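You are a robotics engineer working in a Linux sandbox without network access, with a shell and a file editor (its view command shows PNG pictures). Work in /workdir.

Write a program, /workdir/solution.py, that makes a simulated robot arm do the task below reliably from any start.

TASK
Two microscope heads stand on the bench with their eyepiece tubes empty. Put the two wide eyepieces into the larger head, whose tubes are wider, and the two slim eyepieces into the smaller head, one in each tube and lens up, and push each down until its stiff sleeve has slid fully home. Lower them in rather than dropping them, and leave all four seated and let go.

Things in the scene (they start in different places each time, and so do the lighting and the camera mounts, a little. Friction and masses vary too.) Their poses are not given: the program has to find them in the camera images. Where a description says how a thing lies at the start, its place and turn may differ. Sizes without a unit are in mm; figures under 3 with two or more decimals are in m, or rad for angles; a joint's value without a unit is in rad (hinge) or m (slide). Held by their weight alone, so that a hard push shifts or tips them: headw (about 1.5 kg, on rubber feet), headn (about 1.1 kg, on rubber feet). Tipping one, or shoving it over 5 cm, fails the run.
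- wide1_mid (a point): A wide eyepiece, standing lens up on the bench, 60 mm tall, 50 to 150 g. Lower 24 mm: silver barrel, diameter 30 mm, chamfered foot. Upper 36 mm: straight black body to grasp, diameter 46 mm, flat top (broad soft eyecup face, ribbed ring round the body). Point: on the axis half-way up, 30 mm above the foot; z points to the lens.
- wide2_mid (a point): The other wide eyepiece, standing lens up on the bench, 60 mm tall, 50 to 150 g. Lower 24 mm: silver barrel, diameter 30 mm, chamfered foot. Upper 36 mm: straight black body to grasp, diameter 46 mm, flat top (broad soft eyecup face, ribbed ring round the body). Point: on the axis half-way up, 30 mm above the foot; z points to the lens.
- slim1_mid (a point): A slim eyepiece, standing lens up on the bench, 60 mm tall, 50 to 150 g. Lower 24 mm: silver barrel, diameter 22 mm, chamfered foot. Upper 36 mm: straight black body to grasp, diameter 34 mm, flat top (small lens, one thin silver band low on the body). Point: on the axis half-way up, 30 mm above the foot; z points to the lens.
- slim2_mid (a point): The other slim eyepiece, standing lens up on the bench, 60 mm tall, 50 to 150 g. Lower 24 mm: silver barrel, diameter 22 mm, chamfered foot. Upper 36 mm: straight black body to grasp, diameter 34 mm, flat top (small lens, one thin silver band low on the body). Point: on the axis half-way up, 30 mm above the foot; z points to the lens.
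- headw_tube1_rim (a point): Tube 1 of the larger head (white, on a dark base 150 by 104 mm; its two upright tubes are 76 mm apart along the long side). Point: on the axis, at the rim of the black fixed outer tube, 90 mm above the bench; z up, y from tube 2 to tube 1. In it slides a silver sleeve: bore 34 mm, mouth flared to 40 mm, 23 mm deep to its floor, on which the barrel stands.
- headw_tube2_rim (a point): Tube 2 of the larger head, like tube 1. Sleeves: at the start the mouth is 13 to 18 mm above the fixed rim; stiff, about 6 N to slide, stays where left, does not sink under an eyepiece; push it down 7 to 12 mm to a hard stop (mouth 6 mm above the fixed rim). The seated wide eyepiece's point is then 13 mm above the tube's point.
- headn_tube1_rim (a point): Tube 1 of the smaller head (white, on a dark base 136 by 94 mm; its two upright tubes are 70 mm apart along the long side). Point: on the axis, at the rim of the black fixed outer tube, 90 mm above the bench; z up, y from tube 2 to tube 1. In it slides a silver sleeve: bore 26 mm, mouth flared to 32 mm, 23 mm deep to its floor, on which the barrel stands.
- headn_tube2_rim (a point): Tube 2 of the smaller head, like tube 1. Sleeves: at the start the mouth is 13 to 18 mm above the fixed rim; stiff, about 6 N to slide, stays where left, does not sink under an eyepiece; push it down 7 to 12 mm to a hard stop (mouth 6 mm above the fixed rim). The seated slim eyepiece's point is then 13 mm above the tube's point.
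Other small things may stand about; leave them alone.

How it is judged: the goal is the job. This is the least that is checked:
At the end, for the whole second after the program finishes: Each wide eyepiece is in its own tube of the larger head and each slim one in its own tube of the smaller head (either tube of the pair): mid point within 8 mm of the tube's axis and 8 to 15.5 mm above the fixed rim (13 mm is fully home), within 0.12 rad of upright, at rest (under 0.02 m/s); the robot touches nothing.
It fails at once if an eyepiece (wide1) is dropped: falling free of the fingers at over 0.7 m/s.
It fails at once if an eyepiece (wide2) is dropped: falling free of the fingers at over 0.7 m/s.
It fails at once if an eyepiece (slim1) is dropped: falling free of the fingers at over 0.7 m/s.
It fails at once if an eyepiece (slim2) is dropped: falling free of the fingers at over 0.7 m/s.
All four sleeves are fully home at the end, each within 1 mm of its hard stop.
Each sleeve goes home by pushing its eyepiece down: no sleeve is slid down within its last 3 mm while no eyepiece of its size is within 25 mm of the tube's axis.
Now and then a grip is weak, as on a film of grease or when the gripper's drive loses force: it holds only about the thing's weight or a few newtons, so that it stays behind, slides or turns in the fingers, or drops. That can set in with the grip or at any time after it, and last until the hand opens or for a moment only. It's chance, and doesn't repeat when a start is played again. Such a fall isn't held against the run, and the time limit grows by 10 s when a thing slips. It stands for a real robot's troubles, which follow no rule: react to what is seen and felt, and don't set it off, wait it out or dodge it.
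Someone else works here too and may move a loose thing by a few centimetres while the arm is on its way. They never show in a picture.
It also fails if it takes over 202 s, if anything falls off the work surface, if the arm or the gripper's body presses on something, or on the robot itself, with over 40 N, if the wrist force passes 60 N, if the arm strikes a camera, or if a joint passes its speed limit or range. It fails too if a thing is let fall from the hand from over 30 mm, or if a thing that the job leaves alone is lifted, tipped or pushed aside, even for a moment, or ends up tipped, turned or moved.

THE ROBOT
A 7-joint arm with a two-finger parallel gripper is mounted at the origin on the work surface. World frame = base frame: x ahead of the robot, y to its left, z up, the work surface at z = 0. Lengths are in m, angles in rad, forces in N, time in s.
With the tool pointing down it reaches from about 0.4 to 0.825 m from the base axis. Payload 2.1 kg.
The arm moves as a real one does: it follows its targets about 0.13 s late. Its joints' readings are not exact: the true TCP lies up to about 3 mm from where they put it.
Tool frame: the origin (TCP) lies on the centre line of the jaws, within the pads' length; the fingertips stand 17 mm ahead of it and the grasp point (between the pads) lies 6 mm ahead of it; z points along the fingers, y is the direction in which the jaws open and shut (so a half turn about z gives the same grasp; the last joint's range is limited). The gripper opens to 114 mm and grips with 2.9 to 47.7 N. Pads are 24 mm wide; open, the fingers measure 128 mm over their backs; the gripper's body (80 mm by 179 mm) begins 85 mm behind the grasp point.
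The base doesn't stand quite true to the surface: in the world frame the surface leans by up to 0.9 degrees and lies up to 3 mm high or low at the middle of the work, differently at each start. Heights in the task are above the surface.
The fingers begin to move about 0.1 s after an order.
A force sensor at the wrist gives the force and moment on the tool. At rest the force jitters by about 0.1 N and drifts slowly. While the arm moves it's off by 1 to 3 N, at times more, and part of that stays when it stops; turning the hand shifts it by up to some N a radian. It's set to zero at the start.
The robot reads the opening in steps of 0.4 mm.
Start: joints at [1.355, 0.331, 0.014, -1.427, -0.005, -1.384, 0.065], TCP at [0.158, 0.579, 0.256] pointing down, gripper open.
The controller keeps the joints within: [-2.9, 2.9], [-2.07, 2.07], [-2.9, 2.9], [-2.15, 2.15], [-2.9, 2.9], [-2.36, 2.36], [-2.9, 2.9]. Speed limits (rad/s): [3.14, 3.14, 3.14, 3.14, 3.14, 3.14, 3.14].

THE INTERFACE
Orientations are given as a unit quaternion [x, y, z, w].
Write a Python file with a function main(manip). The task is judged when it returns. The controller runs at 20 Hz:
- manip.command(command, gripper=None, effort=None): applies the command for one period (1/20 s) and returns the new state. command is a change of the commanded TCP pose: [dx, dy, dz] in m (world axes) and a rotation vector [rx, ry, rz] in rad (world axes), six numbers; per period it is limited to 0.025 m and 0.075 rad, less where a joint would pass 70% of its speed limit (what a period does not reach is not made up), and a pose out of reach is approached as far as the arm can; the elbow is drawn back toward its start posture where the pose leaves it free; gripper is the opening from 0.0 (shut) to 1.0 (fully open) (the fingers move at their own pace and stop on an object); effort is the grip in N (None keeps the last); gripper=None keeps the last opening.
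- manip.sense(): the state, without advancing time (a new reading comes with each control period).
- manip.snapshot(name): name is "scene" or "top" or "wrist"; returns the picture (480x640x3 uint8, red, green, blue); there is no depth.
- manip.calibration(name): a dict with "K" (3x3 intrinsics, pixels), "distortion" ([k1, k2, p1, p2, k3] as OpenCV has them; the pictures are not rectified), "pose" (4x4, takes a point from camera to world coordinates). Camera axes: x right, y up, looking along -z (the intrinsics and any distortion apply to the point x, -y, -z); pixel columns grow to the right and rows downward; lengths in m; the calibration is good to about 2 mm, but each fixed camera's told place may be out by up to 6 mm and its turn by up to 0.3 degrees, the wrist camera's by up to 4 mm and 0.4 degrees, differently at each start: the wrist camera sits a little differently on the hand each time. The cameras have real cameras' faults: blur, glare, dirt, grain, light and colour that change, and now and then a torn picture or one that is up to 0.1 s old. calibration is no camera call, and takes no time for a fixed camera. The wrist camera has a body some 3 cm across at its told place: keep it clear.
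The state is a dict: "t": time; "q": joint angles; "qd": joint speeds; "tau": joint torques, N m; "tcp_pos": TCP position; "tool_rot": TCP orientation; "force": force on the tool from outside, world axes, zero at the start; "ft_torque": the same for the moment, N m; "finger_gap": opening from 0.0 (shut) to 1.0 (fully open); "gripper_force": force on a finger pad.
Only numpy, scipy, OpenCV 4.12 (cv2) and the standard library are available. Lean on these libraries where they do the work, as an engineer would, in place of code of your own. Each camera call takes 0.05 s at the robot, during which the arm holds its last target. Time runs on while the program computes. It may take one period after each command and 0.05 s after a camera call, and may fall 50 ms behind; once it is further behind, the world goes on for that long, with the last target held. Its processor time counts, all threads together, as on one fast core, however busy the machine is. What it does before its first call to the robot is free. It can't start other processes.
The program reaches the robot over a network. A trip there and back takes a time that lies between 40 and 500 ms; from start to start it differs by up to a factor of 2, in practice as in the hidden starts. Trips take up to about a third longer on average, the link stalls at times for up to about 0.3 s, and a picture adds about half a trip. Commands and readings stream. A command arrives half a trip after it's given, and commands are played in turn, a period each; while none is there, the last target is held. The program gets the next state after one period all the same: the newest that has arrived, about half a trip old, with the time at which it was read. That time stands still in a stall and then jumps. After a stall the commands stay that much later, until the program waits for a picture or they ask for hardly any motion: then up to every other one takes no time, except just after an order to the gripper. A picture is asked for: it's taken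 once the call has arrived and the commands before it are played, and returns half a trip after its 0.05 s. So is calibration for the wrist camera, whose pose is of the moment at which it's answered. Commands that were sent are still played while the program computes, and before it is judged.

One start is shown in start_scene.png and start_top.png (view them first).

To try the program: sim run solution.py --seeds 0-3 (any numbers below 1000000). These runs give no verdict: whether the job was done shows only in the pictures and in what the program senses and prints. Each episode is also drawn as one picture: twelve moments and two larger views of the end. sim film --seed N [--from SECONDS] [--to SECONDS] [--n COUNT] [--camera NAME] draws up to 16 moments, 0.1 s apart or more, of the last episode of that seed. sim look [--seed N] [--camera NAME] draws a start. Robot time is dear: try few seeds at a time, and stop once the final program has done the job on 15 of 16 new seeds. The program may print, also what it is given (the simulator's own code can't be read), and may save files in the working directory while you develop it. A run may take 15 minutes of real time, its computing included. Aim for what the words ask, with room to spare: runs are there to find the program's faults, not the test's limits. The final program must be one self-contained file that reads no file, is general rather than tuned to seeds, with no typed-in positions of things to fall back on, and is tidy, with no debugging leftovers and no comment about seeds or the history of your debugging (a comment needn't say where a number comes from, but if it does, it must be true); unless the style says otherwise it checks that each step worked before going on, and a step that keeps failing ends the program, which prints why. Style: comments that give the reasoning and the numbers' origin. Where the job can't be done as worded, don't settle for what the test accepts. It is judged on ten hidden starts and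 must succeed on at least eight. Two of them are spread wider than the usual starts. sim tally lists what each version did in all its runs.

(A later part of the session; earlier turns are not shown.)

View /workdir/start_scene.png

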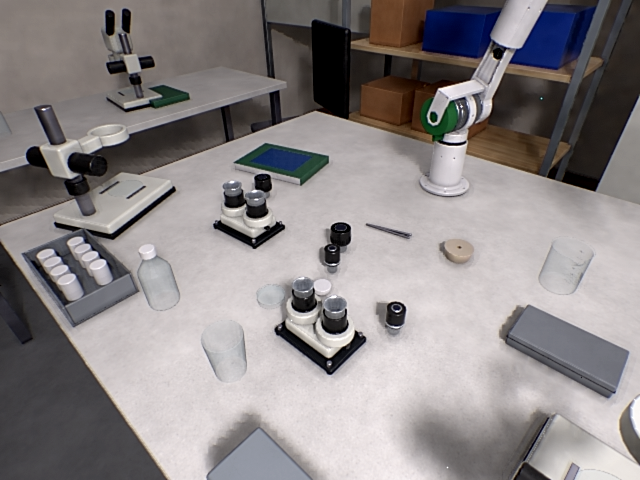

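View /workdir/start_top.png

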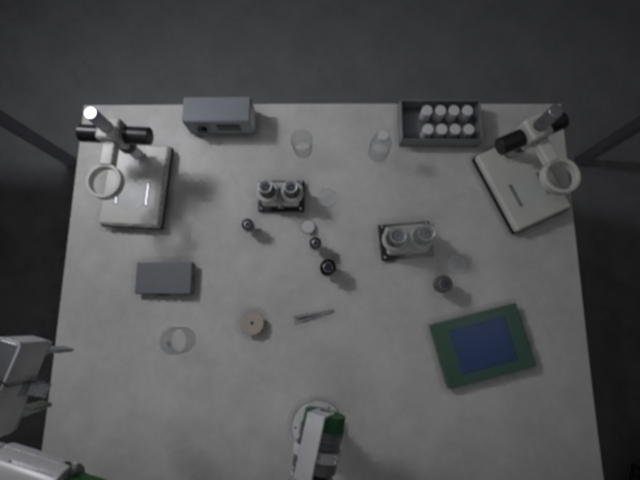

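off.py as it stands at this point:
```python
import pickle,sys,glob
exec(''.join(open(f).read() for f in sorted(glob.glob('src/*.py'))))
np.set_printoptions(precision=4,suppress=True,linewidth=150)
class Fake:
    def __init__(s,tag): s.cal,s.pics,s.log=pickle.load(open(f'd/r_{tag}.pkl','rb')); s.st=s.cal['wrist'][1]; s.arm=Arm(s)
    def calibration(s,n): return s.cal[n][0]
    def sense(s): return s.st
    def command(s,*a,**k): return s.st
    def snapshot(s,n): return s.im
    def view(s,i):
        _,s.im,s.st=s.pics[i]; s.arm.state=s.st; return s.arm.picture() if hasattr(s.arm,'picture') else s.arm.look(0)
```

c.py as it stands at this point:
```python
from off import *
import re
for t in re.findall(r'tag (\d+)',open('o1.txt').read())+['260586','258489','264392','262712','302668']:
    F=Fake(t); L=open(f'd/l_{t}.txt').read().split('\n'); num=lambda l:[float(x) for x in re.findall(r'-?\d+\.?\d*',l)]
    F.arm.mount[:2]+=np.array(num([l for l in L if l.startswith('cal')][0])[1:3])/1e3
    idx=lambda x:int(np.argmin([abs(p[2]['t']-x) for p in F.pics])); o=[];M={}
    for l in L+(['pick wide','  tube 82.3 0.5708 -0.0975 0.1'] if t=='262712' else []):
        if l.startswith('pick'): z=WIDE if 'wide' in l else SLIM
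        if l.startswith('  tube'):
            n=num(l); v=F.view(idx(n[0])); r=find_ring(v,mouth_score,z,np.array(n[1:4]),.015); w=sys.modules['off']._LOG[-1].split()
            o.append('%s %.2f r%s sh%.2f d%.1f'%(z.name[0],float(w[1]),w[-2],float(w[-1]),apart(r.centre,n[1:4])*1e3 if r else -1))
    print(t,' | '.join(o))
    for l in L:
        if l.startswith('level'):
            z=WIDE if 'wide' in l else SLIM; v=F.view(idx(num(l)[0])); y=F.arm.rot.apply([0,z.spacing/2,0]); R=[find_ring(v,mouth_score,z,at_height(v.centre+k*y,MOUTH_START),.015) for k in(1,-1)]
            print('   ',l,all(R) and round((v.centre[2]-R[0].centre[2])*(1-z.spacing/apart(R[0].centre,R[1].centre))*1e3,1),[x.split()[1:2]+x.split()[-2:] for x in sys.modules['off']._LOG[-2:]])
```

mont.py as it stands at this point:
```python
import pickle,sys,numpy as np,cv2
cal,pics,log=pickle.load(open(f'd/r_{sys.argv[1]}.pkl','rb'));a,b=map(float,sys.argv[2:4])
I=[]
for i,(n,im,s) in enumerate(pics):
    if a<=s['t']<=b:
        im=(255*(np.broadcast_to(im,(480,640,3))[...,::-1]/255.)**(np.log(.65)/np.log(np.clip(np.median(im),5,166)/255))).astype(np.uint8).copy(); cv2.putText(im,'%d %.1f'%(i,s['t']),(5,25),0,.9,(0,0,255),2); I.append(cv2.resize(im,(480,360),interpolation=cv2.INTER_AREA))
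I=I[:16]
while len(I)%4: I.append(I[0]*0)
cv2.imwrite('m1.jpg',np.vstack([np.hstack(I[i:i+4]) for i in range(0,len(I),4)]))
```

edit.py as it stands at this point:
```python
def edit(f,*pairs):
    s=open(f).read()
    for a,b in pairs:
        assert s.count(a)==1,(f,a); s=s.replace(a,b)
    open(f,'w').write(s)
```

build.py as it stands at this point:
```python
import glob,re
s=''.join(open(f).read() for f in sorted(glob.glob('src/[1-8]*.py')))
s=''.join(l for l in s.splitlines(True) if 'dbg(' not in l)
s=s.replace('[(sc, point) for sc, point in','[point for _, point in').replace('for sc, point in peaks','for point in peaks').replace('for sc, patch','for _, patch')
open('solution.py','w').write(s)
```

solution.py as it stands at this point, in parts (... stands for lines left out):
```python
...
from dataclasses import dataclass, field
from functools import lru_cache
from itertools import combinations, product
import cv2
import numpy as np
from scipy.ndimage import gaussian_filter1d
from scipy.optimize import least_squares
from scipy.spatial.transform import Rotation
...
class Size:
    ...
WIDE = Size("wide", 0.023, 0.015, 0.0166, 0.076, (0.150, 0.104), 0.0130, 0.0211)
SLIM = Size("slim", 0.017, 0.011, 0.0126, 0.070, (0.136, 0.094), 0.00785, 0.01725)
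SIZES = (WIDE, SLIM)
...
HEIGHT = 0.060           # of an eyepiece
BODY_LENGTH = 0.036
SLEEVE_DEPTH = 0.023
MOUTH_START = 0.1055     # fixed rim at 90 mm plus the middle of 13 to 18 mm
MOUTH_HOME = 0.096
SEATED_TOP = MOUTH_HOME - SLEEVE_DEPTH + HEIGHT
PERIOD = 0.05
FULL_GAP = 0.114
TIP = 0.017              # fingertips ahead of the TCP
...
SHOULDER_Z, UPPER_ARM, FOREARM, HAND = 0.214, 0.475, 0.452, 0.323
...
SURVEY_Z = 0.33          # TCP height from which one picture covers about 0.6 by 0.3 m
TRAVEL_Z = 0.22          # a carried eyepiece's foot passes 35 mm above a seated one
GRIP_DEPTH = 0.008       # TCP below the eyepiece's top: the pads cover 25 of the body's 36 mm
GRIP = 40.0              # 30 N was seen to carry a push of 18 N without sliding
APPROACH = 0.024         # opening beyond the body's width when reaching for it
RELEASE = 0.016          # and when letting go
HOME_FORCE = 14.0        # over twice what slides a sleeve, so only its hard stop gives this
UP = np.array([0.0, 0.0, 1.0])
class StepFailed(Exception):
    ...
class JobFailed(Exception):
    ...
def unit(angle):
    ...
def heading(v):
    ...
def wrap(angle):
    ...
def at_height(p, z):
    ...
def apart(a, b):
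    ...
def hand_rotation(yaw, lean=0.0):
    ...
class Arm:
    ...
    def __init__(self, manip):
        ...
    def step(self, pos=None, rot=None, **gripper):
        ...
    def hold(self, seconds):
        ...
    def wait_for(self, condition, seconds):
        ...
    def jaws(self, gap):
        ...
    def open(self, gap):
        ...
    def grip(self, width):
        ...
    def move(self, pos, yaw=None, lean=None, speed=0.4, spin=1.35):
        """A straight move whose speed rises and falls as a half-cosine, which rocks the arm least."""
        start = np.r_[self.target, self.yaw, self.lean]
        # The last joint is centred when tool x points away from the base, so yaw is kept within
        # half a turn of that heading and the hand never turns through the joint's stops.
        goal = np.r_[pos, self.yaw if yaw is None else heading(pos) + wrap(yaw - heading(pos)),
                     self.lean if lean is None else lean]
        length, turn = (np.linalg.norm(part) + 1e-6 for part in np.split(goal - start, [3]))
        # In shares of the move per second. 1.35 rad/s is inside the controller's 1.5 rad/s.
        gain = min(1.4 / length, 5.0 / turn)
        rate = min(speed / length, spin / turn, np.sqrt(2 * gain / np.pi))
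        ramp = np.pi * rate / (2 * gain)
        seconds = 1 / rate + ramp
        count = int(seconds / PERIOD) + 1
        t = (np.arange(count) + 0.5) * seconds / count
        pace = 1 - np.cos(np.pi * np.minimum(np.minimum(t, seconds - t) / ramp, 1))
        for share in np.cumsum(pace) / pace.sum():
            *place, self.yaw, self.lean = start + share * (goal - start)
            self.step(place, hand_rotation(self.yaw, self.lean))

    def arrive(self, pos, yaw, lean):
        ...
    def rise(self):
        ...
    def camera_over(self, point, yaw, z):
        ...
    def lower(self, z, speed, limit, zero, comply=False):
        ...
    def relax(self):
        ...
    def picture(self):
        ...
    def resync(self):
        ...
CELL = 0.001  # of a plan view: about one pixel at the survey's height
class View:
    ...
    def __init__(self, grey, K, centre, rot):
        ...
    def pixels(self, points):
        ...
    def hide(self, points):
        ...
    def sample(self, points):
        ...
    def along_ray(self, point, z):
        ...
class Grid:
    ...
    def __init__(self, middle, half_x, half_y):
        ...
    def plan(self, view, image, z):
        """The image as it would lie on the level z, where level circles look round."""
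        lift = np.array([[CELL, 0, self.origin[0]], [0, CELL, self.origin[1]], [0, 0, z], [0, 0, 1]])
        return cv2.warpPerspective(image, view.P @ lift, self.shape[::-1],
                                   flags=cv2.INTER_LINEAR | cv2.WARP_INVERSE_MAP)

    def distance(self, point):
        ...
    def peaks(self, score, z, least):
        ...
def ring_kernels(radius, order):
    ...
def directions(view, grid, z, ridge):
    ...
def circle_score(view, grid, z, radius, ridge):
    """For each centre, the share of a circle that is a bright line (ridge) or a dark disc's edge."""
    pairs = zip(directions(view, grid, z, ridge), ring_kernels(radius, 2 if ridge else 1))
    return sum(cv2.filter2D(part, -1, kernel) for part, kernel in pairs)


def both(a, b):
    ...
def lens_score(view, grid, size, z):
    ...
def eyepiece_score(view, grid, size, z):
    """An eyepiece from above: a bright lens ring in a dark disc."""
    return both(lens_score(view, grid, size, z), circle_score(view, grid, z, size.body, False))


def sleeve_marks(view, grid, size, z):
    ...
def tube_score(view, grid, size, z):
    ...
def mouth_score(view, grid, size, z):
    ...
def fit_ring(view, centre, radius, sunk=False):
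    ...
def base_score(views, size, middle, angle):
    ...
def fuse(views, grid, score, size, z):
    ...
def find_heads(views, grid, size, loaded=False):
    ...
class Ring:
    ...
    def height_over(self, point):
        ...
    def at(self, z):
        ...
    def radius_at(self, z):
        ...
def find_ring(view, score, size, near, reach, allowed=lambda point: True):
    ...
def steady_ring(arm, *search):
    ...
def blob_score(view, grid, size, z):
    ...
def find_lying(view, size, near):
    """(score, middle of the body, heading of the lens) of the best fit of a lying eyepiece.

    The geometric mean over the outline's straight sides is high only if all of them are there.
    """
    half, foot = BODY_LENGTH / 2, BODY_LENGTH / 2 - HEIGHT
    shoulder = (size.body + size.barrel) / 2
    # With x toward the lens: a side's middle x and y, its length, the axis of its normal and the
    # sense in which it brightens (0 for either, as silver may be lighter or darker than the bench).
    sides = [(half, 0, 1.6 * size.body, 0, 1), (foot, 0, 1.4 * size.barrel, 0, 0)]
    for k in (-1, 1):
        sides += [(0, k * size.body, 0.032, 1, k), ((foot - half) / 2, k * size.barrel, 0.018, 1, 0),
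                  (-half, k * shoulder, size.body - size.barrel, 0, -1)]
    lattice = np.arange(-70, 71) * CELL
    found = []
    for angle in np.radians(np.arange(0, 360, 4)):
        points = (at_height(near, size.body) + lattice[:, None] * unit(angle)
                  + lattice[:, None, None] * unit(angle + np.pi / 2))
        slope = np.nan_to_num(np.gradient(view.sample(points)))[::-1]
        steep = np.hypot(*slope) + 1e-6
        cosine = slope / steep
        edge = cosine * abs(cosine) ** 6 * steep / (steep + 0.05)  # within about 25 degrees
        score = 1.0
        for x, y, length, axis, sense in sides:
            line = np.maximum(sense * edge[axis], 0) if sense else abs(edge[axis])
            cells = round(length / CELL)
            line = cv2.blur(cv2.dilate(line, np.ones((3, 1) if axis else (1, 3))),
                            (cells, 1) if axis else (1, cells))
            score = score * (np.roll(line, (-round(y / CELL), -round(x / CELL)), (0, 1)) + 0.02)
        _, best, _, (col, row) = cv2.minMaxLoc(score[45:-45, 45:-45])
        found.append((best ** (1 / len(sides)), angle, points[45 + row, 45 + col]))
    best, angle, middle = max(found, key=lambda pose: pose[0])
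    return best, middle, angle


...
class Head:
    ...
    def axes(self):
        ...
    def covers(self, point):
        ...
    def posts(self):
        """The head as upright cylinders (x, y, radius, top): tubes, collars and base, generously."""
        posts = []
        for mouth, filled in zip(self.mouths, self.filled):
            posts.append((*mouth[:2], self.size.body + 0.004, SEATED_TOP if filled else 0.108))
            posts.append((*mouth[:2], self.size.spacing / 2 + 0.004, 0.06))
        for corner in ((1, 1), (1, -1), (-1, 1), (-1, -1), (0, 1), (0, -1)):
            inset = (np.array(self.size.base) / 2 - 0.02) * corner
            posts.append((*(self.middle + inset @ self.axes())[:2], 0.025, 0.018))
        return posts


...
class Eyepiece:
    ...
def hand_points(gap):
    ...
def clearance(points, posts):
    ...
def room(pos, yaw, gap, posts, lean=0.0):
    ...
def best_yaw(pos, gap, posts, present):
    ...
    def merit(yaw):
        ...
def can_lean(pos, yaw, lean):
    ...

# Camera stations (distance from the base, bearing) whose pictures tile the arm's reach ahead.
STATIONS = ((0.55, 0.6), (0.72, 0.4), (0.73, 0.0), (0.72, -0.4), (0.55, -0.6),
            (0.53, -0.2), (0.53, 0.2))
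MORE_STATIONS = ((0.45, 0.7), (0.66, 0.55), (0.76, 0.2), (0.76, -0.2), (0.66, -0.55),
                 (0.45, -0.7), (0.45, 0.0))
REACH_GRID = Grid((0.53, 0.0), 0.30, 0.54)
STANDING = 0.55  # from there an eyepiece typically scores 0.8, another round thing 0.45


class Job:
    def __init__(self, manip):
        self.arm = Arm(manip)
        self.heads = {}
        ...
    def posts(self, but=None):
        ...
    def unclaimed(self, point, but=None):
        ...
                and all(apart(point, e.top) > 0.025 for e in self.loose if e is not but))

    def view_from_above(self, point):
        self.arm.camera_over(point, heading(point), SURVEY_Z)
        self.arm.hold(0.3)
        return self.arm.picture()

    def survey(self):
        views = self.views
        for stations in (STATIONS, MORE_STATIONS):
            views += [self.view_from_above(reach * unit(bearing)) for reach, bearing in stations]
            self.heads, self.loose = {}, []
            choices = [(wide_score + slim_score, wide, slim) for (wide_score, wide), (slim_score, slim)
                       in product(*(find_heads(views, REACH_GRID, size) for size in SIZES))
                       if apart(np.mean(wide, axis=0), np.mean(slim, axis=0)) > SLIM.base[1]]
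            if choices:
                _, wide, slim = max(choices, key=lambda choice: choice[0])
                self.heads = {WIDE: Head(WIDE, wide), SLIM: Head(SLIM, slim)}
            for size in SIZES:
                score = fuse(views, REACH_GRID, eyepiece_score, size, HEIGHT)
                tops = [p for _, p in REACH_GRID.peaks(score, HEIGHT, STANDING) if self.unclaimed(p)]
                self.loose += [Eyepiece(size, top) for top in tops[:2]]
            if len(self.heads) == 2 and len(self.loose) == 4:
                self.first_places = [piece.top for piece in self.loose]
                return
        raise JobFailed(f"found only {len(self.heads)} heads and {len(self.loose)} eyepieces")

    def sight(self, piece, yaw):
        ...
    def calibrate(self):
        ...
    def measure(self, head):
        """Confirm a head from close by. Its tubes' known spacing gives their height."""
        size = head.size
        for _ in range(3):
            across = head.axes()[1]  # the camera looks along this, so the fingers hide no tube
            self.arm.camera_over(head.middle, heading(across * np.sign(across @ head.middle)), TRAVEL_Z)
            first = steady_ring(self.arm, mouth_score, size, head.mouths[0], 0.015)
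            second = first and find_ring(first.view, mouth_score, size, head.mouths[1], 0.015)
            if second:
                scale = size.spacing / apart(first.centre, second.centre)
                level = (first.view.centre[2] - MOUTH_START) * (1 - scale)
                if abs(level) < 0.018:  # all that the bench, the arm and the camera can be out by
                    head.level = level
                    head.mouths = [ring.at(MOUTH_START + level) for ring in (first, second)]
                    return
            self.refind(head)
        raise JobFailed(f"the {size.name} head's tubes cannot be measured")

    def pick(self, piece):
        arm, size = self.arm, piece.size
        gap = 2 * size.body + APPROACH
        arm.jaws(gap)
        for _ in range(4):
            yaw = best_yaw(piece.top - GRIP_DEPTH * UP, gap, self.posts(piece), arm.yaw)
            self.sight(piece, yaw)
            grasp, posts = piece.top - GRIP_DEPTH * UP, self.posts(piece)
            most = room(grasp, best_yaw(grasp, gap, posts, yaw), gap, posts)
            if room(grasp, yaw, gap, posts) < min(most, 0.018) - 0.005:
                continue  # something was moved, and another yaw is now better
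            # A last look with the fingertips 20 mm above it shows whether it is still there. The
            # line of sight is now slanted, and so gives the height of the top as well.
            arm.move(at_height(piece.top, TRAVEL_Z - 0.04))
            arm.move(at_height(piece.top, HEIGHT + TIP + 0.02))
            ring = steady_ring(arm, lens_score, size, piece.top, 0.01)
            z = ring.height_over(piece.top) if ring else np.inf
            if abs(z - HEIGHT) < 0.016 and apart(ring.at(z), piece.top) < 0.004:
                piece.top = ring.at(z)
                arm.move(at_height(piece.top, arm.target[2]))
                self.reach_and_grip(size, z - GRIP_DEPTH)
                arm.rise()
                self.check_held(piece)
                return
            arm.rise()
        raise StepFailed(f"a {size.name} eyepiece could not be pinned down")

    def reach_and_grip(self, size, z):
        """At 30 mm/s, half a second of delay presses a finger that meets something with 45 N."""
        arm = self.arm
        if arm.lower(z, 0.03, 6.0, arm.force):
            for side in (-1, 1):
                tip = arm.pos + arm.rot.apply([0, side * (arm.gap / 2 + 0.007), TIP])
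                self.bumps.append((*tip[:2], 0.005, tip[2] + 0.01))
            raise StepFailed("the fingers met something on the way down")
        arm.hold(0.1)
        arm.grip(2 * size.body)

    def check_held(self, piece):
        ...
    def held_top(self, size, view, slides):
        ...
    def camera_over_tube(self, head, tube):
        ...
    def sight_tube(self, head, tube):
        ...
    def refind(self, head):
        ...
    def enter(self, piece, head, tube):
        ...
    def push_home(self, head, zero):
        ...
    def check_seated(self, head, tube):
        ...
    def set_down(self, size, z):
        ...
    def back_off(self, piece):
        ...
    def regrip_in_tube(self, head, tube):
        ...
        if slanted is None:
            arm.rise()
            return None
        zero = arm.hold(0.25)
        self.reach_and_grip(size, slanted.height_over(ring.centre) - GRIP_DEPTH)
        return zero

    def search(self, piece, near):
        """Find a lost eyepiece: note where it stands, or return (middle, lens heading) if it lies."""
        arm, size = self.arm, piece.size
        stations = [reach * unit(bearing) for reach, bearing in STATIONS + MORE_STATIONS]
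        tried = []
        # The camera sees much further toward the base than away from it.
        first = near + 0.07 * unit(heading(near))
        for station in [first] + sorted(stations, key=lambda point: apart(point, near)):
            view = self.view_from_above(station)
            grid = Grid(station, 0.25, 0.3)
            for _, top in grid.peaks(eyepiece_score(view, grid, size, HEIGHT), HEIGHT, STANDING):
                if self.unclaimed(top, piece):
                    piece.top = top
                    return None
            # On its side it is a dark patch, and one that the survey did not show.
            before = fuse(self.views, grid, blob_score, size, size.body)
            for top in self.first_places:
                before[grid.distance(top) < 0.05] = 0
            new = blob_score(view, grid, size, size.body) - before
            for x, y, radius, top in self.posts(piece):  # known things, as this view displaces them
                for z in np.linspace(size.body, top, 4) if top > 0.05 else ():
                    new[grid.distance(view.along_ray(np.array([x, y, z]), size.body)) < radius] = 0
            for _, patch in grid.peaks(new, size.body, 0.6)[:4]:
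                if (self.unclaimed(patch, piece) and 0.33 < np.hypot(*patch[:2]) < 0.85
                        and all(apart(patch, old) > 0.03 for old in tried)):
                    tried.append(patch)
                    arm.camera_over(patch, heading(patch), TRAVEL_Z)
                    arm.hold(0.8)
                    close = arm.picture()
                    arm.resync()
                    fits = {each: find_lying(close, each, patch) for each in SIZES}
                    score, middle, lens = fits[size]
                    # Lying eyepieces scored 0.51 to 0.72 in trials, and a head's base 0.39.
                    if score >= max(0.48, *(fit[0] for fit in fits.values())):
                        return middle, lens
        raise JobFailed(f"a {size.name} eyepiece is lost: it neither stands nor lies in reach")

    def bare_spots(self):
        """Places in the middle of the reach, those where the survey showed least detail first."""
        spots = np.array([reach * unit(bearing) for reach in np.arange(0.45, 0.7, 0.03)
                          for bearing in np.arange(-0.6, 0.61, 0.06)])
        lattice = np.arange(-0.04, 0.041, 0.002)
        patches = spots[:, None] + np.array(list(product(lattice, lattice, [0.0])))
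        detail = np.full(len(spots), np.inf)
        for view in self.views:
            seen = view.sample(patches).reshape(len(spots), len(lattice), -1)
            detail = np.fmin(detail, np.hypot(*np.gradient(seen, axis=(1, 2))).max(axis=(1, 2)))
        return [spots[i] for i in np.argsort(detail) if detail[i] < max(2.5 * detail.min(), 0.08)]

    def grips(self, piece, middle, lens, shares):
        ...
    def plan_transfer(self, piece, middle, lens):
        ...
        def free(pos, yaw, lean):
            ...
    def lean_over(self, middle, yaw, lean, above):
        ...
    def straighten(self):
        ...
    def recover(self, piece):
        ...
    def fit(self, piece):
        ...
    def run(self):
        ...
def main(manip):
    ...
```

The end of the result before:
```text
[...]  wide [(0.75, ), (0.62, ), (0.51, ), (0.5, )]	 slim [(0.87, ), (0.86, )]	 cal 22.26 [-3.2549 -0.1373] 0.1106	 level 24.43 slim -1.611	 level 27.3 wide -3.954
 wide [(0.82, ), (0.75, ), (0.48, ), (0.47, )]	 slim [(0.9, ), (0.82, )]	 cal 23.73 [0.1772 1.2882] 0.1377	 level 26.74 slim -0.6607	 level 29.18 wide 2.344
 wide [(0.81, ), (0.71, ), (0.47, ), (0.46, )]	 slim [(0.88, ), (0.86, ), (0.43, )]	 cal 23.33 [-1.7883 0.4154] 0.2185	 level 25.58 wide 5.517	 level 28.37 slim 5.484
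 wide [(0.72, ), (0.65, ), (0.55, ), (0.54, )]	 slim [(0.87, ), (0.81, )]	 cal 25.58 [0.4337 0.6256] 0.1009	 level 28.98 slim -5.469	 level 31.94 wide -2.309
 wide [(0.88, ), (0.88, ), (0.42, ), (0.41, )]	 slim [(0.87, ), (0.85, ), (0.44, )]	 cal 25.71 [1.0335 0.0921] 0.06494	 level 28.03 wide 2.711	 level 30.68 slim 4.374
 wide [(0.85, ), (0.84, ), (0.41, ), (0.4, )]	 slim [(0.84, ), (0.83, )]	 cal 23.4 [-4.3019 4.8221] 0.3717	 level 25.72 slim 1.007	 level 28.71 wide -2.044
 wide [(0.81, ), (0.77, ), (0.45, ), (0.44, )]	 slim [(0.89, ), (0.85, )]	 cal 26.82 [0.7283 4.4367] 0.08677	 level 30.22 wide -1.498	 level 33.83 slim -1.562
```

```bash
cd /workdir; sed -n '/^cal/,/^level 28/p' d/l_300611.txt; tail -22 d/l_300611.txt | head -0; grep -v '^     ' d/l_300611.txt | tail -26; cat > c.py <<'E'
from off import *
import re
def dark(view,grid,size,z):
    plan=grid.plan(view,view.log,z)
    i,o=(cv2.filter2D(plan,-1,ring_kernels(r,0)[0]) for r in ((size.lens+size.body)/2,size.body+.008))
    return eyepiece_score(view,grid,size,z)*np.clip((o-i)/.3,0,1)
for t in ['262712','264274','273765','259937','297517','lie0','lie1','258489']:
    F=Fake(t); V=[F.view(i) for i in range(7 if t in('262712','264274','273765','258489') else 6)]; J=Job.__new__(Job); J.loose=[]; J.heads={z:Head(z,max(find_heads(V,REACH_GRID,z),key=lambda h:h[0])[1]) for z in SIZES}
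    for f in (eyepiece_score,dark):
        print(t,*[[(round(s,2),p[:2].round(2).tolist()) for s,p in REACH_GRID.peaks(fuse(V,REACH_GRID,f,z,HEIGHT),HEIGHT,.3) if J.unclaimed(p)][:4 if z is WIDE else 3] for z in SIZES])
E
python3 c.py; python3 mont.py 264274 0 18
```

View /workdir/m1.jpg

```text
cal 23.33 [-1.7883  0.4154] 0.2185
     mouth_score 0.5054 [0.5267 0.2017 0.1055] 19.89 0.4219
     mouth_score 0.5054 [0.5257 0.2019 0.0825] 17.28 1
     mouth_score 0.5187 [0.5254 0.2039 0.1055] 21.29 0.8281
     mouth_score 0.5187 [0.5251 0.202  0.0825] 17.38 1
     mouth_score 0.6328 [0.5489 0.2759 0.1055] 21.12 0.9844
     mouth_score 0.6328 [0.5491 0.2756 0.0825] 17.08 0.9444
level 25.58 wide 5.517
     mouth_score 0.7581 [ 0.5428 -0.0447  0.1055] 17.52 0.8906
     mouth_score 0.7581 [ 0.5431 -0.0445  0.0825] 13.47 1
     mouth_score 0.7372 [ 0.5431 -0.0411  0.1055] 17.56 0.7969
     mouth_score 0.7372 [ 0.5435 -0.0409  0.0825] 13.48 1
     mouth_score 0.7305 [ 0.5432 -0.041   0.1055] 17.56 0.7812
     mouth_score 0.7305 [ 0.5433 -0.0407  0.0825] 13.43 1
     mouth_score 0.6384 [ 0.5226 -0.1085  0.1055] 17.36 0.875
     mouth_score 0.6384 [ 0.5221 -0.1099  0.0825] 13.28 0.9167
level 28.37 slim 5.484
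  seated 47.75 [ 0.8943 -0.7493  0.    ]
pick 50.01 slim [0.464  0.0392 0.06  ] -0.09203 0.02556
  z 0.06325 0.8095 7.77
  tube 58.34 [ 0.5434 -0.0417  0.111 ] 0.7962
  top [-0.0002  0.0002  0.008 ]
  push 65.2 True [-5.3503  0.9972 24.1251] miss -2.969 39.97
  top [-0.0004  0.0002  0.008 ]
  seated 67.71 [ 1.9618 -0.7233  0.    ]
pick 70.13 slim [ 0.5254 -0.2388  0.06  ] 0.7942 0.03004
  z 0.06383 0.1124 7.858
  tube 77.52 [ 0.5222 -0.1083  0.111 ] 0.8424
  top [-0.0001 -0.      0.008 ]
  push 84.38 True [-5.021   1.9454 24.7836] miss 0.02809 40.04
  top [-0.0002 -0.0001  0.008 ]
  seated 86.92 [ 1.6341 -1.2196  0.    ]
pick 90.17 wide [0.3841 0.2357 0.06  ] 0.552 0.0373
  z 0.06329 0.3208 12.89
  tube 98.17 [0.549  0.2762 0.111 ] 0.8137
  top [0.0001 0.0002 0.008 ]
  push 104 False [-0.3344  0.2156  3.1508] miss 1.45 26.58
  top [-0.001  -0.0017  0.008 ]
  push 108 False [0.1668 0.3957 9.8954] miss -6.468 39.98
  top [-0.0015 -0.0019  0.008 ]
  push 109.8 True [-3.0976 -0.384  21.1625] miss -6.732 40
  top [-0.0015 -0.002   0.008 ]
  seated 112.4 [ 0.39   -1.0868  0.    ]
262712 [(0.75, [0.52, -0.32]), (0.61, [0.58, 0.07]), (0.5, [0.52, 0.03]), (0.5, [0.56, -0.0])] [(0.87, [0.55, 0.25]), (0.86, [0.41, -0.1]), (0.35, [0.55, 0.48])]
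262712 [(0.75, [0.52, -0.32]), (0.61, [0.58, 0.07]), (0.5, [0.52, 0.03]), (0.5, [0.56, -0.0])] [(0.87, [0.55, 0.25]), (0.86, [0.41, -0.1]), (0.35, [0.55, 0.48])]
264274 [(0.72, [0.45, 0.06]), (0.65, [0.48, -0.03]), (0.56, [0.51, 0.03]), (0.54, [0.53, 0.06])] [(0.87, [0.36, -0.34]), (0.81, [0.57, 0.24]), (0.35, [0.37, -0.32])]
264274 [(0.72, [0.45, 0.06]), (0.65, [0.48, -0.03]), (0.56, [0.51, 0.03]), (0.54, [0.53, 0.06])] [(0.87, [0.36, -0.34]), (0.81, [0.57, 0.24]), (0.35, [0.37, -0.32])]
273765 [(0.81, [0.43, -0.2]), (0.75, [0.43, 0.04]), (0.48, [0.53, -0.3]), (0.48, [0.5, 0.05])] [(0.9, [0.53, -0.29]), (0.82, [0.49, 0.3]), (0.35, [0.61, 0.05])]
273765 [(0.81, [0.43, -0.2]), (0.75, [0.43, 0.04]), (0.48, [0.53, -0.3]), (0.48, [0.5, 0.05])] [(0.9, [0.53, -0.29]), (0.82, [0.49, 0.3]), (0.35, [0.61, 0.05])]
259937 [(0.8, [0.45, -0.04]), (0.62, [0.57, 0.32]), (0.49, [0.48, 0.03]), (0.46, [0.59, -0.3])] [(0.9, [0.55, 0.01]), (0.84, [0.59, -0.3]), (0.35, [0.55, 0.03])]
259937 [(0.8, [0.45, -0.04]), (0.62, [0.57, 0.32]), (0.49, [0.48, 0.03]), (0.46, [0.59, -0.3])] [(0.9, [0.55, 0.01]), (0.84, [0.59, -0.3]), (0.35, [0.55, 0.03])]
297517 [(0.85, [0.55, 0.18]), (0.83, [0.39, -0.18]), (0.49, [0.46, 0.08]), (0.46, [0.47, -0.14])] [(0.89, [0.47, -0.14]), (0.89, [0.47, 0.07]), (0.36, [0.6, 0.12])]
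297517 [(0.85, [0.55, 0.18]), (0.83, [0.39, -0.18]), (0.49, [0.46, 0.08]), (0.46, [0.47, -0.14])] [(0.89, [0.47, -0.14]), (0.89, [0.47, 0.07]), (0.36, [0.6, 0.12])]
lie0 [(0.85, [0.58, 0.28]), (0.83, [0.53, 0.22]), (0.41, [0.54, 0.06]), (0.41, [0.52, 0.05])] [(0.86, [0.54, -0.35]), (0.85, [0.45, -0.09]), (0.39, [0.62, 0.01])]
lie0 [(0.85, [0.58, 0.28]), (0.83, [0.53, 0.22]), (0.41, [0.54, 0.06]), (0.41, [0.52, 0.05])] [(0.86, [0.54, -0.35]), (0.85, [0.45, -0.09]), (0.39, [0.62, 0.01])]
lie1 [(0.86, [0.39, 0.3]), (0.76, [0.56, -0.19]), (0.46, [0.4, 0.15]), (0.43, [0.41, 0.15])] [(0.89, [0.4, 0.15]), (0.86, [0.52, -0.37]), (0.36, [0.6, -0.19])]
lie1 [(0.86, [0.39, 0.3]), (0.76, [0.56, -0.19]), (0.46, [0.4, 0.15]), (0.43, [0.41, 0.15])] [(0.89, [0.4, 0.15]), (0.86, [0.52, -0.37]), (0.36, [0.6, -0.19])]
258489 [(0.82, [0.43, 0.2]), (0.78, [0.51, 0.16]), (0.45, [0.53, -0.35]), (0.44, [0.5, 0.02])] [(0.9, [0.43, -0.05]), (0.88, [0.52, -0.35]), (0.38, [0.46, -0.05])]
258489 [(0.82, [0.43, 0.2]), (0.78, [0.51, 0.16]), (0.45, [0.53, -0.35]), (0.44, [0.5, 0.02])] [(0.9, [0.43, -0.05]), (0.88, [0.52, -0.35]), (0.38, [0.46, -0.05])]
```

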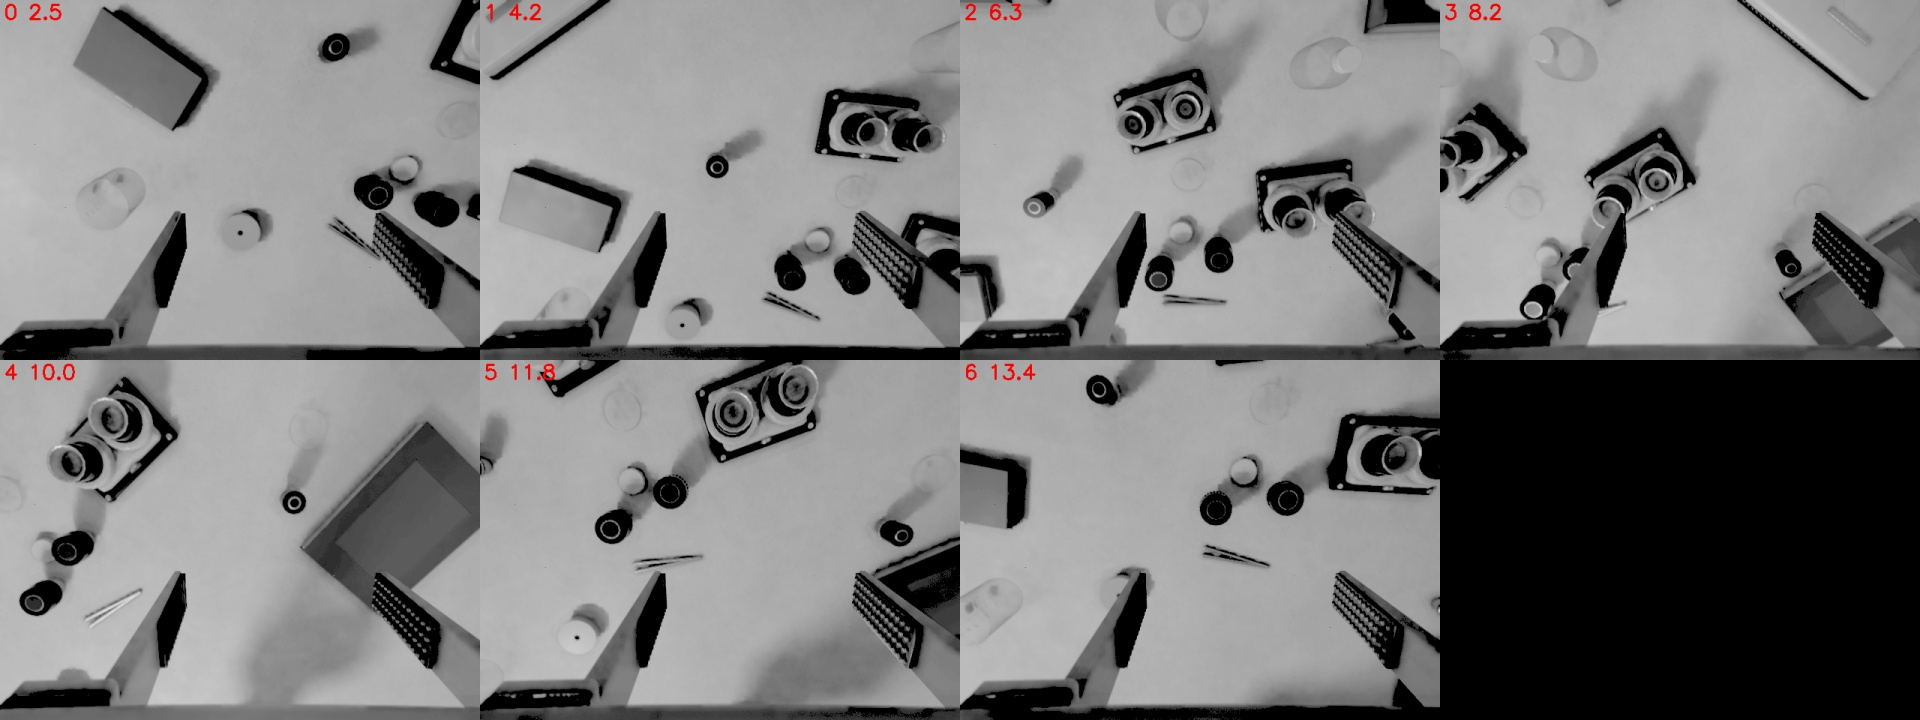

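```bash
cd /workdir; python3 - <<'E'
from edit import edit
edit('src/3_vision.py',('''    return both(lens_score(view, grid, size, z), circle_score(view, grid, z, size.body, False))
''','''    shape = both(lens_score(view, grid, size, z), circle_score(view, grid, z, size.body, False))
    # A pale cap outlined by its shadow has that shape too. Its bright middle counts against it,
    # but only mildly, since a lens may glare.
    plan = grid.plan(view, view.log, z)
    middle, bench = (cv2.filter2D(plan, -1, ring_kernels(radius, 0)[0])
                     for radius in (size.lens / 2, size.body + 0.008))
    return shape * np.clip(0.65 + bench - middle, 0.65, 1)
'''),('''        lift = np.array([[CELL, 0, self.origin[0]], [0, CELL, self.origin[1]], [0, 0, z], [0, 0, 1]])
''','''        x, y = self.origin
        lift = np.array([[CELL, 0, x], [0, CELL, y], [0, 0, z], [0, 0, 1]])
'''),("For each centre, the share of a circle that is a bright line (ridge) or a dark disc's edge.","Per centre, the share of a circle that is a bright line (ridge) or a dark disc's edge."),
('''0.032, 1, k), ((foot''','''0.032, 1, k),
                  ((foot'''))
edit('src/2_arm.py',('as a half-cosine, which rocks the arm least','as a half-cosine, to limit the sway'))
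edit('src/4_task.py',('The head as upright cylinders (x, y, radius, top): tubes, collars and base, generously.','Upright cylinders (x, y, radius, top) that cover the tubes, collars and base.'))
s=open('src/6_job.py').read()
a,b=s.index('            choices = [('),s.index('            if len(self.heads) == 2')
s=s[:a]+'''            # Either head passes for the other, so take the best pair of separate ones.
            pairs = product(*(find_heads(views, REACH_GRID, size) for size in SIZES))
            choices = [(a + b, wide, slim) for (a, wide), (b, slim) in pairs
                       if apart(np.mean(wide, axis=0), np.mean(slim, axis=0)) > SLIM.base[1]]
            if choices:
                _, wide, slim = max(choices, key=lambda choice: choice[0])
                dbg('head',float(_))
                self.heads = {WIDE: Head(WIDE, wide), SLIM: Head(SLIM, slim)}
            for size in (SLIM, WIDE):  # a slim one can pass for a wide one, but not the reverse
                score = fuse(views, REACH_GRID, eyepiece_score, size, HEIGHT)
                peaks = REACH_GRID.peaks(score, HEIGHT, STANDING)
                self.loose += [Eyepiece(size, top) for _, top in peaks if self.unclaimed(top)][:2]
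'''+s[b:]
a,b=s.index('    def search('),s.index('    def bare_spots')
s=s[:a]+'''    def new_patches(self, piece, view, grid):
        """Dark patches within reach that neither the survey nor a known thing accounts for."""
        size = piece.size
        before = fuse(self.views, grid, blob_score, size, size.body)
        for top in self.first_places:
            before[grid.distance(top) < 0.05] = 0
        new = blob_score(view, grid, size, size.body) - before
        for x, y, radius, top in self.posts(piece):
            if top > 0.05:  # a tall thing is seen spread out, away from the camera
                for z in np.linspace(size.body, top, 4):
                    new[grid.distance(view.along_ray(np.array([x, y, z]), size.body)) < radius] = 0
        return [patch for _, patch in grid.peaks(new, size.body, 0.6)
                if self.unclaimed(patch, piece) and 0.33 < np.hypot(*patch[:2]) < 0.85][:3]

    def search(self, piece, near):
        """Note where a lost eyepiece stands or, if it lies, return its middle and lens heading."""
        arm, size = self.arm, piece.size
        stations = [reach * unit(bearing) for reach, bearing in STATIONS + MORE_STATIONS]
        tried = []
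        # The camera sees much further toward the base than away from it.
        first = near + 0.07 * unit(heading(near))
        for station in [first] + sorted(stations, key=lambda point: apart(point, near)):
            view = self.view_from_above(station)
            grid = Grid(station, 0.25, 0.3)
            for _, top in grid.peaks(eyepiece_score(view, grid, size, HEIGHT), HEIGHT, STANDING):
                if self.unclaimed(top, piece) and find_ring(view, lens_score, size, top, 0.004):
                    piece.top = top
                    return None
            for patch in self.new_patches(piece, view, grid):
                if any(apart(patch, old) < 0.03 for old in tried):
                    continue
                dbg('patch',arm.time,patch)
                tried.append(patch)
                arm.camera_over(patch, heading(patch), TRAVEL_Z)
                arm.hold(0.8)
                close = arm.picture()
                arm.resync()
                fits = {each: find_lying(close, each, patch) for each in SIZES}
                score, middle, lens = fits[size]
                # A lying eyepiece scores 0.5 to 0.7, and a head's base about 0.4.
                if score >= max(0.48, *(fit[0] for fit in fits.values())):
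                    return middle, lens
        raise JobFailed(f"a {size.name} eyepiece is lost: it neither stands nor lies in reach")

'''+s[b:]
open('src/6_job.py','w').write(s)
edit('src/6_job.py',('''            self.arm.camera_over(head.middle, heading(across * np.sign(across @ head.middle)), TRAVEL_Z)
''','''            outward = across * np.sign(across @ head.middle)
            self.arm.camera_over(head.middle, heading(outward), TRAVEL_Z)
'''),('0.55  # from there an eyepiece typically scores 0.8, another round thing 0.45','0.52  # from there an eyepiece scores 0.6 to 0.9, and another round thing about 0.4'),
('''        """At 30 mm/s, half a second of delay presses a finger that meets something with 45 N."""
        arm = self.arm
''','''        """Go down to the TCP height z and grip the body there."""
        arm = self.arm
        # At 30 mm/s, half a second of delay presses a finger that meets something with 45 N.
'''),('''    def survey(self):
''','''    def survey(self):
        """Find both heads and all four eyepieces, with a second round of pictures if need be."""
'''),('''    def pick(self, piece):
''','''    def pick(self, piece):
        """Grip a standing eyepiece from above and lift it."""
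'''))
E
python3 c.py | awk 'NR%2'; python3 build.py; awk 'length>100' solution.py; python3 -m pyflakes solution.py 2>&1 | head -3; grep -n -i -e seed -e trial -e dbg solution.py; sed -n 1,275p solution.py
```

```text
262712 [(0.75, [0.52, -0.32]), (0.61, [0.58, 0.07]), (0.44, [0.42, -0.11]), (0.44, [0.55, 0.25])] [(0.87, [0.55, 0.25]), (0.86, [0.41, -0.1]), (0.35, [0.55, 0.48])]
264274 [(0.72, [0.45, 0.06]), (0.65, [0.48, -0.03]), (0.43, [0.58, 0.24]), (0.43, [0.36, -0.33])] [(0.87, [0.36, -0.34]), (0.81, [0.57, 0.24]), (0.35, [0.37, -0.32])]
273765 [(0.81, [0.43, -0.2]), (0.71, [0.43, 0.04]), (0.48, [0.53, -0.3]), (0.47, [0.53, -0.29])] [(0.9, [0.53, -0.29]), (0.82, [0.49, 0.3]), (0.35, [0.61, 0.05])]
259937 [(0.8, [0.45, -0.04]), (0.62, [0.57, 0.32]), (0.46, [0.59, -0.3]), (0.45, [0.59, -0.3])] [(0.9, [0.55, 0.01]), (0.84, [0.59, -0.3]), (0.35, [0.55, 0.03])]
297517 [(0.85, [0.55, 0.18]), (0.83, [0.39, -0.18]), (0.49, [0.46, 0.08]), (0.46, [0.47, -0.14])] [(0.89, [0.47, -0.14]), (0.89, [0.47, 0.07]), (0.36, [0.6, 0.12])]
lie0 [(0.85, [0.58, 0.28]), (0.83, [0.53, 0.22]), (0.39, [0.46, -0.1]), (0.39, [0.45, -0.1])] [(0.86, [0.54, -0.35]), (0.85, [0.45, -0.09]), (0.39, [0.62, 0.01])]
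lie1 [(0.86, [0.39, 0.3]), (0.76, [0.56, -0.19]), (0.46, [0.4, 0.15]), (0.43, [0.41, 0.15])] [(0.89, [0.4, 0.15]), (0.86, [0.52, -0.37]), (0.36, [0.6, -0.19])]
258489 [(0.82, [0.43, 0.2]), (0.78, [0.51, 0.16]), (0.45, [0.53, -0.35]), (0.43, [0.43, -0.06])] [(0.9, [0.43, -0.05]), (0.88, [0.52, -0.35]), (0.38, [0.46, -0.05])]
"""Seat four eyepieces in the tubes of two microscope heads.

Everything is measured with the wrist camera, because glare on the fixed cameras can hide a whole
head. The plan: survey the bench, calibrate the camera's place on the hand, then for each eyepiece
look, grasp, look at the tube, lower it in, push to the hard stop by feel, let go and check.
Units are m, rad, N and s.
"""
from dataclasses import dataclass, field
from functools import lru_cache
from itertools import combinations, product

import cv2
import numpy as np
from scipy.ndimage import gaussian_filter1d
from scipy.optimize import least_squares
from scipy.spatial.transform import Rotation

cv2.setNumThreads(1)  # all threads' processor time counts, so more of them gain nothing


@dataclass(frozen=True)
class Size:
    """One size of eyepiece and the head that takes it."""
    name: str
    body: float      # radius of the black body
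    barrel: float    # radius of the silver barrel
    floor: float     # radius of the sleeve's dark floor (measured in wrist pictures)
    spacing: float   # between the head's tubes
    base: tuple      # length and width of the head's base
    lens: float      # radius of the bright ring round the lens (measured in wrist pictures)
    lip: float       # radius of the sleeve's bright lip (measured in wrist pictures)


WIDE = Size("wide", 0.023, 0.015, 0.0166, 0.076, (0.150, 0.104), 0.0130, 0.0211)
SLIM = Size("slim", 0.017, 0.011, 0.0126, 0.070, (0.136, 0.094), 0.00785, 0.01725)
SIZES = (WIDE, SLIM)

# From the task's description.
HEIGHT = 0.060           # of an eyepiece
BODY_LENGTH = 0.036
SLEEVE_DEPTH = 0.023
MOUTH_START = 0.1055     # fixed rim at 90 mm plus the middle of 13 to 18 mm
MOUTH_HOME = 0.096
SEATED_TOP = MOUTH_HOME - SLEEVE_DEPTH + HEIGHT
PERIOD = 0.05
FULL_GAP = 0.114
TIP = 0.017              # fingertips ahead of the TCP

# The arm's links, fitted to its own joint and TCP readings; its sideways offsets are left out.
SHOULDER_Z, UPPER_ARM, FOREARM, HAND = 0.214, 0.475, 0.452, 0.323

# Choices.
SURVEY_Z = 0.33          # TCP height from which one picture covers about 0.6 by 0.3 m
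TRAVEL_Z = 0.22          # a carried eyepiece's foot passes 35 mm above a seated one
GRIP_DEPTH = 0.008       # TCP below the eyepiece's top: the pads cover 25 of the body's 36 mm
GRIP = 40.0              # 30 N was seen to carry a push of 18 N without sliding
APPROACH = 0.024         # opening beyond the body's width when reaching for it
RELEASE = 0.016          # and when letting go
HOME_FORCE = 14.0        # over twice what slides a sleeve, so only its hard stop gives this

UP = np.array([0.0, 0.0, 1.0])


class StepFailed(Exception):
    """A step did not work, but another attempt may."""


class JobFailed(Exception):
    """Nothing is left to try."""


def unit(angle):
    """The horizontal unit vector(s) at a heading."""
    return np.stack([np.cos(angle), np.sin(angle), np.zeros_like(angle)], axis=-1)


def heading(v):
    return np.arctan2(v[1], v[0])


def wrap(angle):
    return (angle + np.pi) % (2 * np.pi) - np.pi


def at_height(p, z):
    return np.array([p[0], p[1], z])


def apart(a, b):
    """Horizontal distance."""
    return np.linalg.norm((np.asarray(a) - b)[..., :2], axis=-1)


def hand_rotation(yaw, lean=0.0):
    """Fingers down, tool x (the camera's side) toward yaw, the hand leaning over toward yaw."""
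    return Rotation.from_euler("xyz", [np.pi, lean, yaw])


# ---------------------------------------------------------------------------------------------
# The arm and its camera
# ---------------------------------------------------------------------------------------------

class Arm:
    """Turns absolute poses into the controller's increments, and takes posed pictures."""

    def __init__(self, manip):
        self.manip = manip
        told = manip.calibration("wrist")
        self.state = manip.sense()
        self.target, self.target_rot = self.pos, self.rot
        self.yaw, self.lean = heading(self.rot.apply([1, 0, 0])), 0.0
        self.last_held = None  # where the TCP was when the fingers last held something
        self.slackened = False  # whether the grip has felt weak since it was taken
        self.K = np.array(told["K"])
        self.undistort = cv2.initUndistortRectifyMap(
            self.K, np.array(told["distortion"]), None, self.K, (640, 480), cv2.CV_32FC1)
        # The told mount is fixed on the hand, so one call does for the whole run. It is kept in
        # the tool frame, with OpenCV's camera axes.
        pose = np.array(told["pose"])
        self.mount = self.rot.inv().apply(pose[:3, 3] - self.pos)
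        self.mount_rot = self.rot.inv() * Rotation.from_matrix(pose[:3, :3] * [1, -1, -1])

    pos = property(lambda self: np.array(self.state["tcp_pos"]))
    rot = property(lambda self: Rotation.from_quat(self.state["tool_rot"]))
    force = property(lambda self: np.array(self.state["force"]))
    gap = property(lambda self: self.state["finger_gap"] * FULL_GAP)
    time = property(lambda self: self.state["t"])
    weak = property(lambda self: self.state["gripper_force"] < 0.9 * GRIP)
    holding = property(lambda self: self.state["gripper_force"] > 0.5 and self.gap > 0.015)

    def step(self, pos=None, rot=None, **gripper):
        pos = self.target if pos is None else np.array(pos)
        rot = self.target_rot if rot is None else rot
        change = np.r_[pos - self.target, (rot * self.target_rot.inv()).as_rotvec()]
        self.state = self.manip.command(change, **gripper)
        self.target, self.target_rot = pos, rot
        if self.holding:
            self.last_held = self.pos
        self.slackened |= self.weak

    def hold(self, seconds):
        """Stay put, and return the mean force over the last quarter second."""
        forces = []
        for _ in range(max(1, round(seconds / PERIOD))):
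            self.step()
            forces.append(self.force)
        return np.mean(forces[-5:], axis=0)

    def wait_for(self, condition, seconds):
        for _ in range(round(seconds / PERIOD)):
            if condition():
                return True
            self.step()
        return condition()

    def jaws(self, gap):
        self.step(gripper=gap / FULL_GAP, effort=GRIP)

    def open(self, gap):
        self.jaws(gap)
        if not self.wait_for(lambda: self.gap > gap - 0.003, 2.5):
            raise StepFailed("the fingers did not open")

    def grip(self, width):
        """Close on a thing of known width; a grip that feels weak is taken afresh."""
        for _ in range(3):
            self.jaws(0.0)
            self.wait_for(lambda: self.gap < width + 0.002, 2.0)
            self.hold(0.2)
            if abs(self.gap - width) > 0.004:
                found = self.gap
                self.open(max(found, width) + RELEASE)
                raise StepFailed(f"the fingers closed to {found * 1000:.0f} mm")
            if not self.weak:
                self.slackened = False
                return
            self.open(width + RELEASE)
        raise StepFailed("the grip stays weak")

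    def move(self, pos, yaw=None, lean=None, speed=0.4, spin=1.35):
        """A straight move whose speed rises and falls as a half-cosine, to limit the sway."""
        start = np.r_[self.target, self.yaw, self.lean]
        # The last joint is centred when tool x points away from the base, so yaw is kept within
        # half a turn of that heading and the hand never turns through the joint's stops.
        goal = np.r_[pos, self.yaw if yaw is None else heading(pos) + wrap(yaw - heading(pos)),
                     self.lean if lean is None else lean]
        length, turn = (np.linalg.norm(part) + 1e-6 for part in np.split(goal - start, [3]))
        # In shares of the move per second. 1.35 rad/s is inside the controller's 1.5 rad/s.
        gain = min(1.4 / length, 5.0 / turn)
        rate = min(speed / length, spin / turn, np.sqrt(2 * gain / np.pi))
        ramp = np.pi * rate / (2 * gain)
        seconds = 1 / rate + ramp
        count = int(seconds / PERIOD) + 1
        t = (np.arange(count) + 0.5) * seconds / count
        pace = 1 - np.cos(np.pi * np.minimum(np.minimum(t, seconds - t) / ramp, 1))
        for share in np.cumsum(pace) / pace.sum():
            *place, self.yaw, self.lean = start + share * (goal - start)
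            self.step(place, hand_rotation(self.yaw, self.lean))

    def arrive(self, pos, yaw, lean):
        """A checked move, for leaning poses, on the way to which the controller may hold back."""
        for _ in range(3):
            self.move(pos, yaw, lean, speed=0.25, spin=0.8)
            self.hold(0.8)
            askew = (self.rot * self.target_rot.inv()).magnitude()
            self.resync()
            if np.linalg.norm(self.pos - pos) < 0.003 and askew < 0.02:
                return
        raise StepFailed("the arm cannot reach a leaning pose")

    def rise(self):
        self.move(at_height(self.target, max(TRAVEL_Z, self.target[2])))

    def camera_over(self, point, yaw, z):
        """Put the camera straight above a point, where an error in height shifts nothing."""
        pos = point - hand_rotation(yaw).apply(self.mount)
        # Near the base go higher: with the wrist under 0.47 m from the shoulder the elbow is
        # almost folded to its limit.
        lowest = SHOULDER_Z - HAND + np.sqrt(max(0.47 ** 2 - pos[:2] @ pos[:2], 0))
        self.move(at_height(pos, max(z, lowest)), yaw, 0.0)

    def lower(self, z, speed, limit, zero, comply=False):
        """Go down to z; stop and return True if the force up passes zero by more than the limit."""
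        stale = 0
        while self.target[2] > z + 1e-6:
            felt, before = self.force - zero, self.time
            if felt[2] > limit:
                return True
            change = -UP * min(speed * PERIOD, self.target[2] - z)
            if comply:
                # Give way to side forces over the sensor's 1 N of doubt. Against the arm's
                # measured 2.6 N/mm, 0.5 mm/s per N is slow enough for a delay of 0.7 s.
                change[:2] = 0.0005 * PERIOD * (felt[:2] - np.clip(felt[:2], -1, 1))
            self.step(self.target + change * (stale < 2))  # no pressing on blind in a stall
            stale = stale + 1 if self.time == before else 0
        return False

    def relax(self):
        """Take back the target's lead, or the arm would spring on when the fingers let go."""
        self.move(self.pos + 0.0015 * UP)
        self.hold(0.1)

    def picture(self):
        colour = self.manip.snapshot("wrist")
        self.state = self.manip.sense()
        grey = cv2.remap(colour.mean(axis=2, dtype=np.float32), *self.undistort, cv2.INTER_CUBIC,
                         borderMode=cv2.BORDER_REPLICATE)
        view = View(grey, self.K, self.pos + self.rot.apply(self.mount), self.rot * self.mount_rot)
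        for side in (-1, 1):
            finger = [(x, side * (self.gap / 2 + y), z) for x in (-0.015, 0.015)
                      for z, back in ((TIP + 0.003, 0.010), (-0.08, 0.025)) for y in (-0.001, back)]
            view.hide(self.pos + self.rot.apply(finger))
        return view

    def resync(self):
        """Pull the remembered target toward the reading at rest; the controller's is not told.

        Stiction leaves up to 1 mm at random, so a small difference is only half believed.
        """
        error = self.pos - self.target
        self.target = self.target + error * (1.0 if np.linalg.norm(error) > 0.002 else 0.5)
        self.target_rot = self.rot


# ---------------------------------------------------------------------------------------------
# Vision
# ---------------------------------------------------------------------------------------------

CELL = 0.001  # of a plan view: about one pixel at the survey's height


class View:
    """An undistorted picture and its pose.

    Exposure runs from nearly black to clipped, so it is kept as log brightness, in which contrast
```

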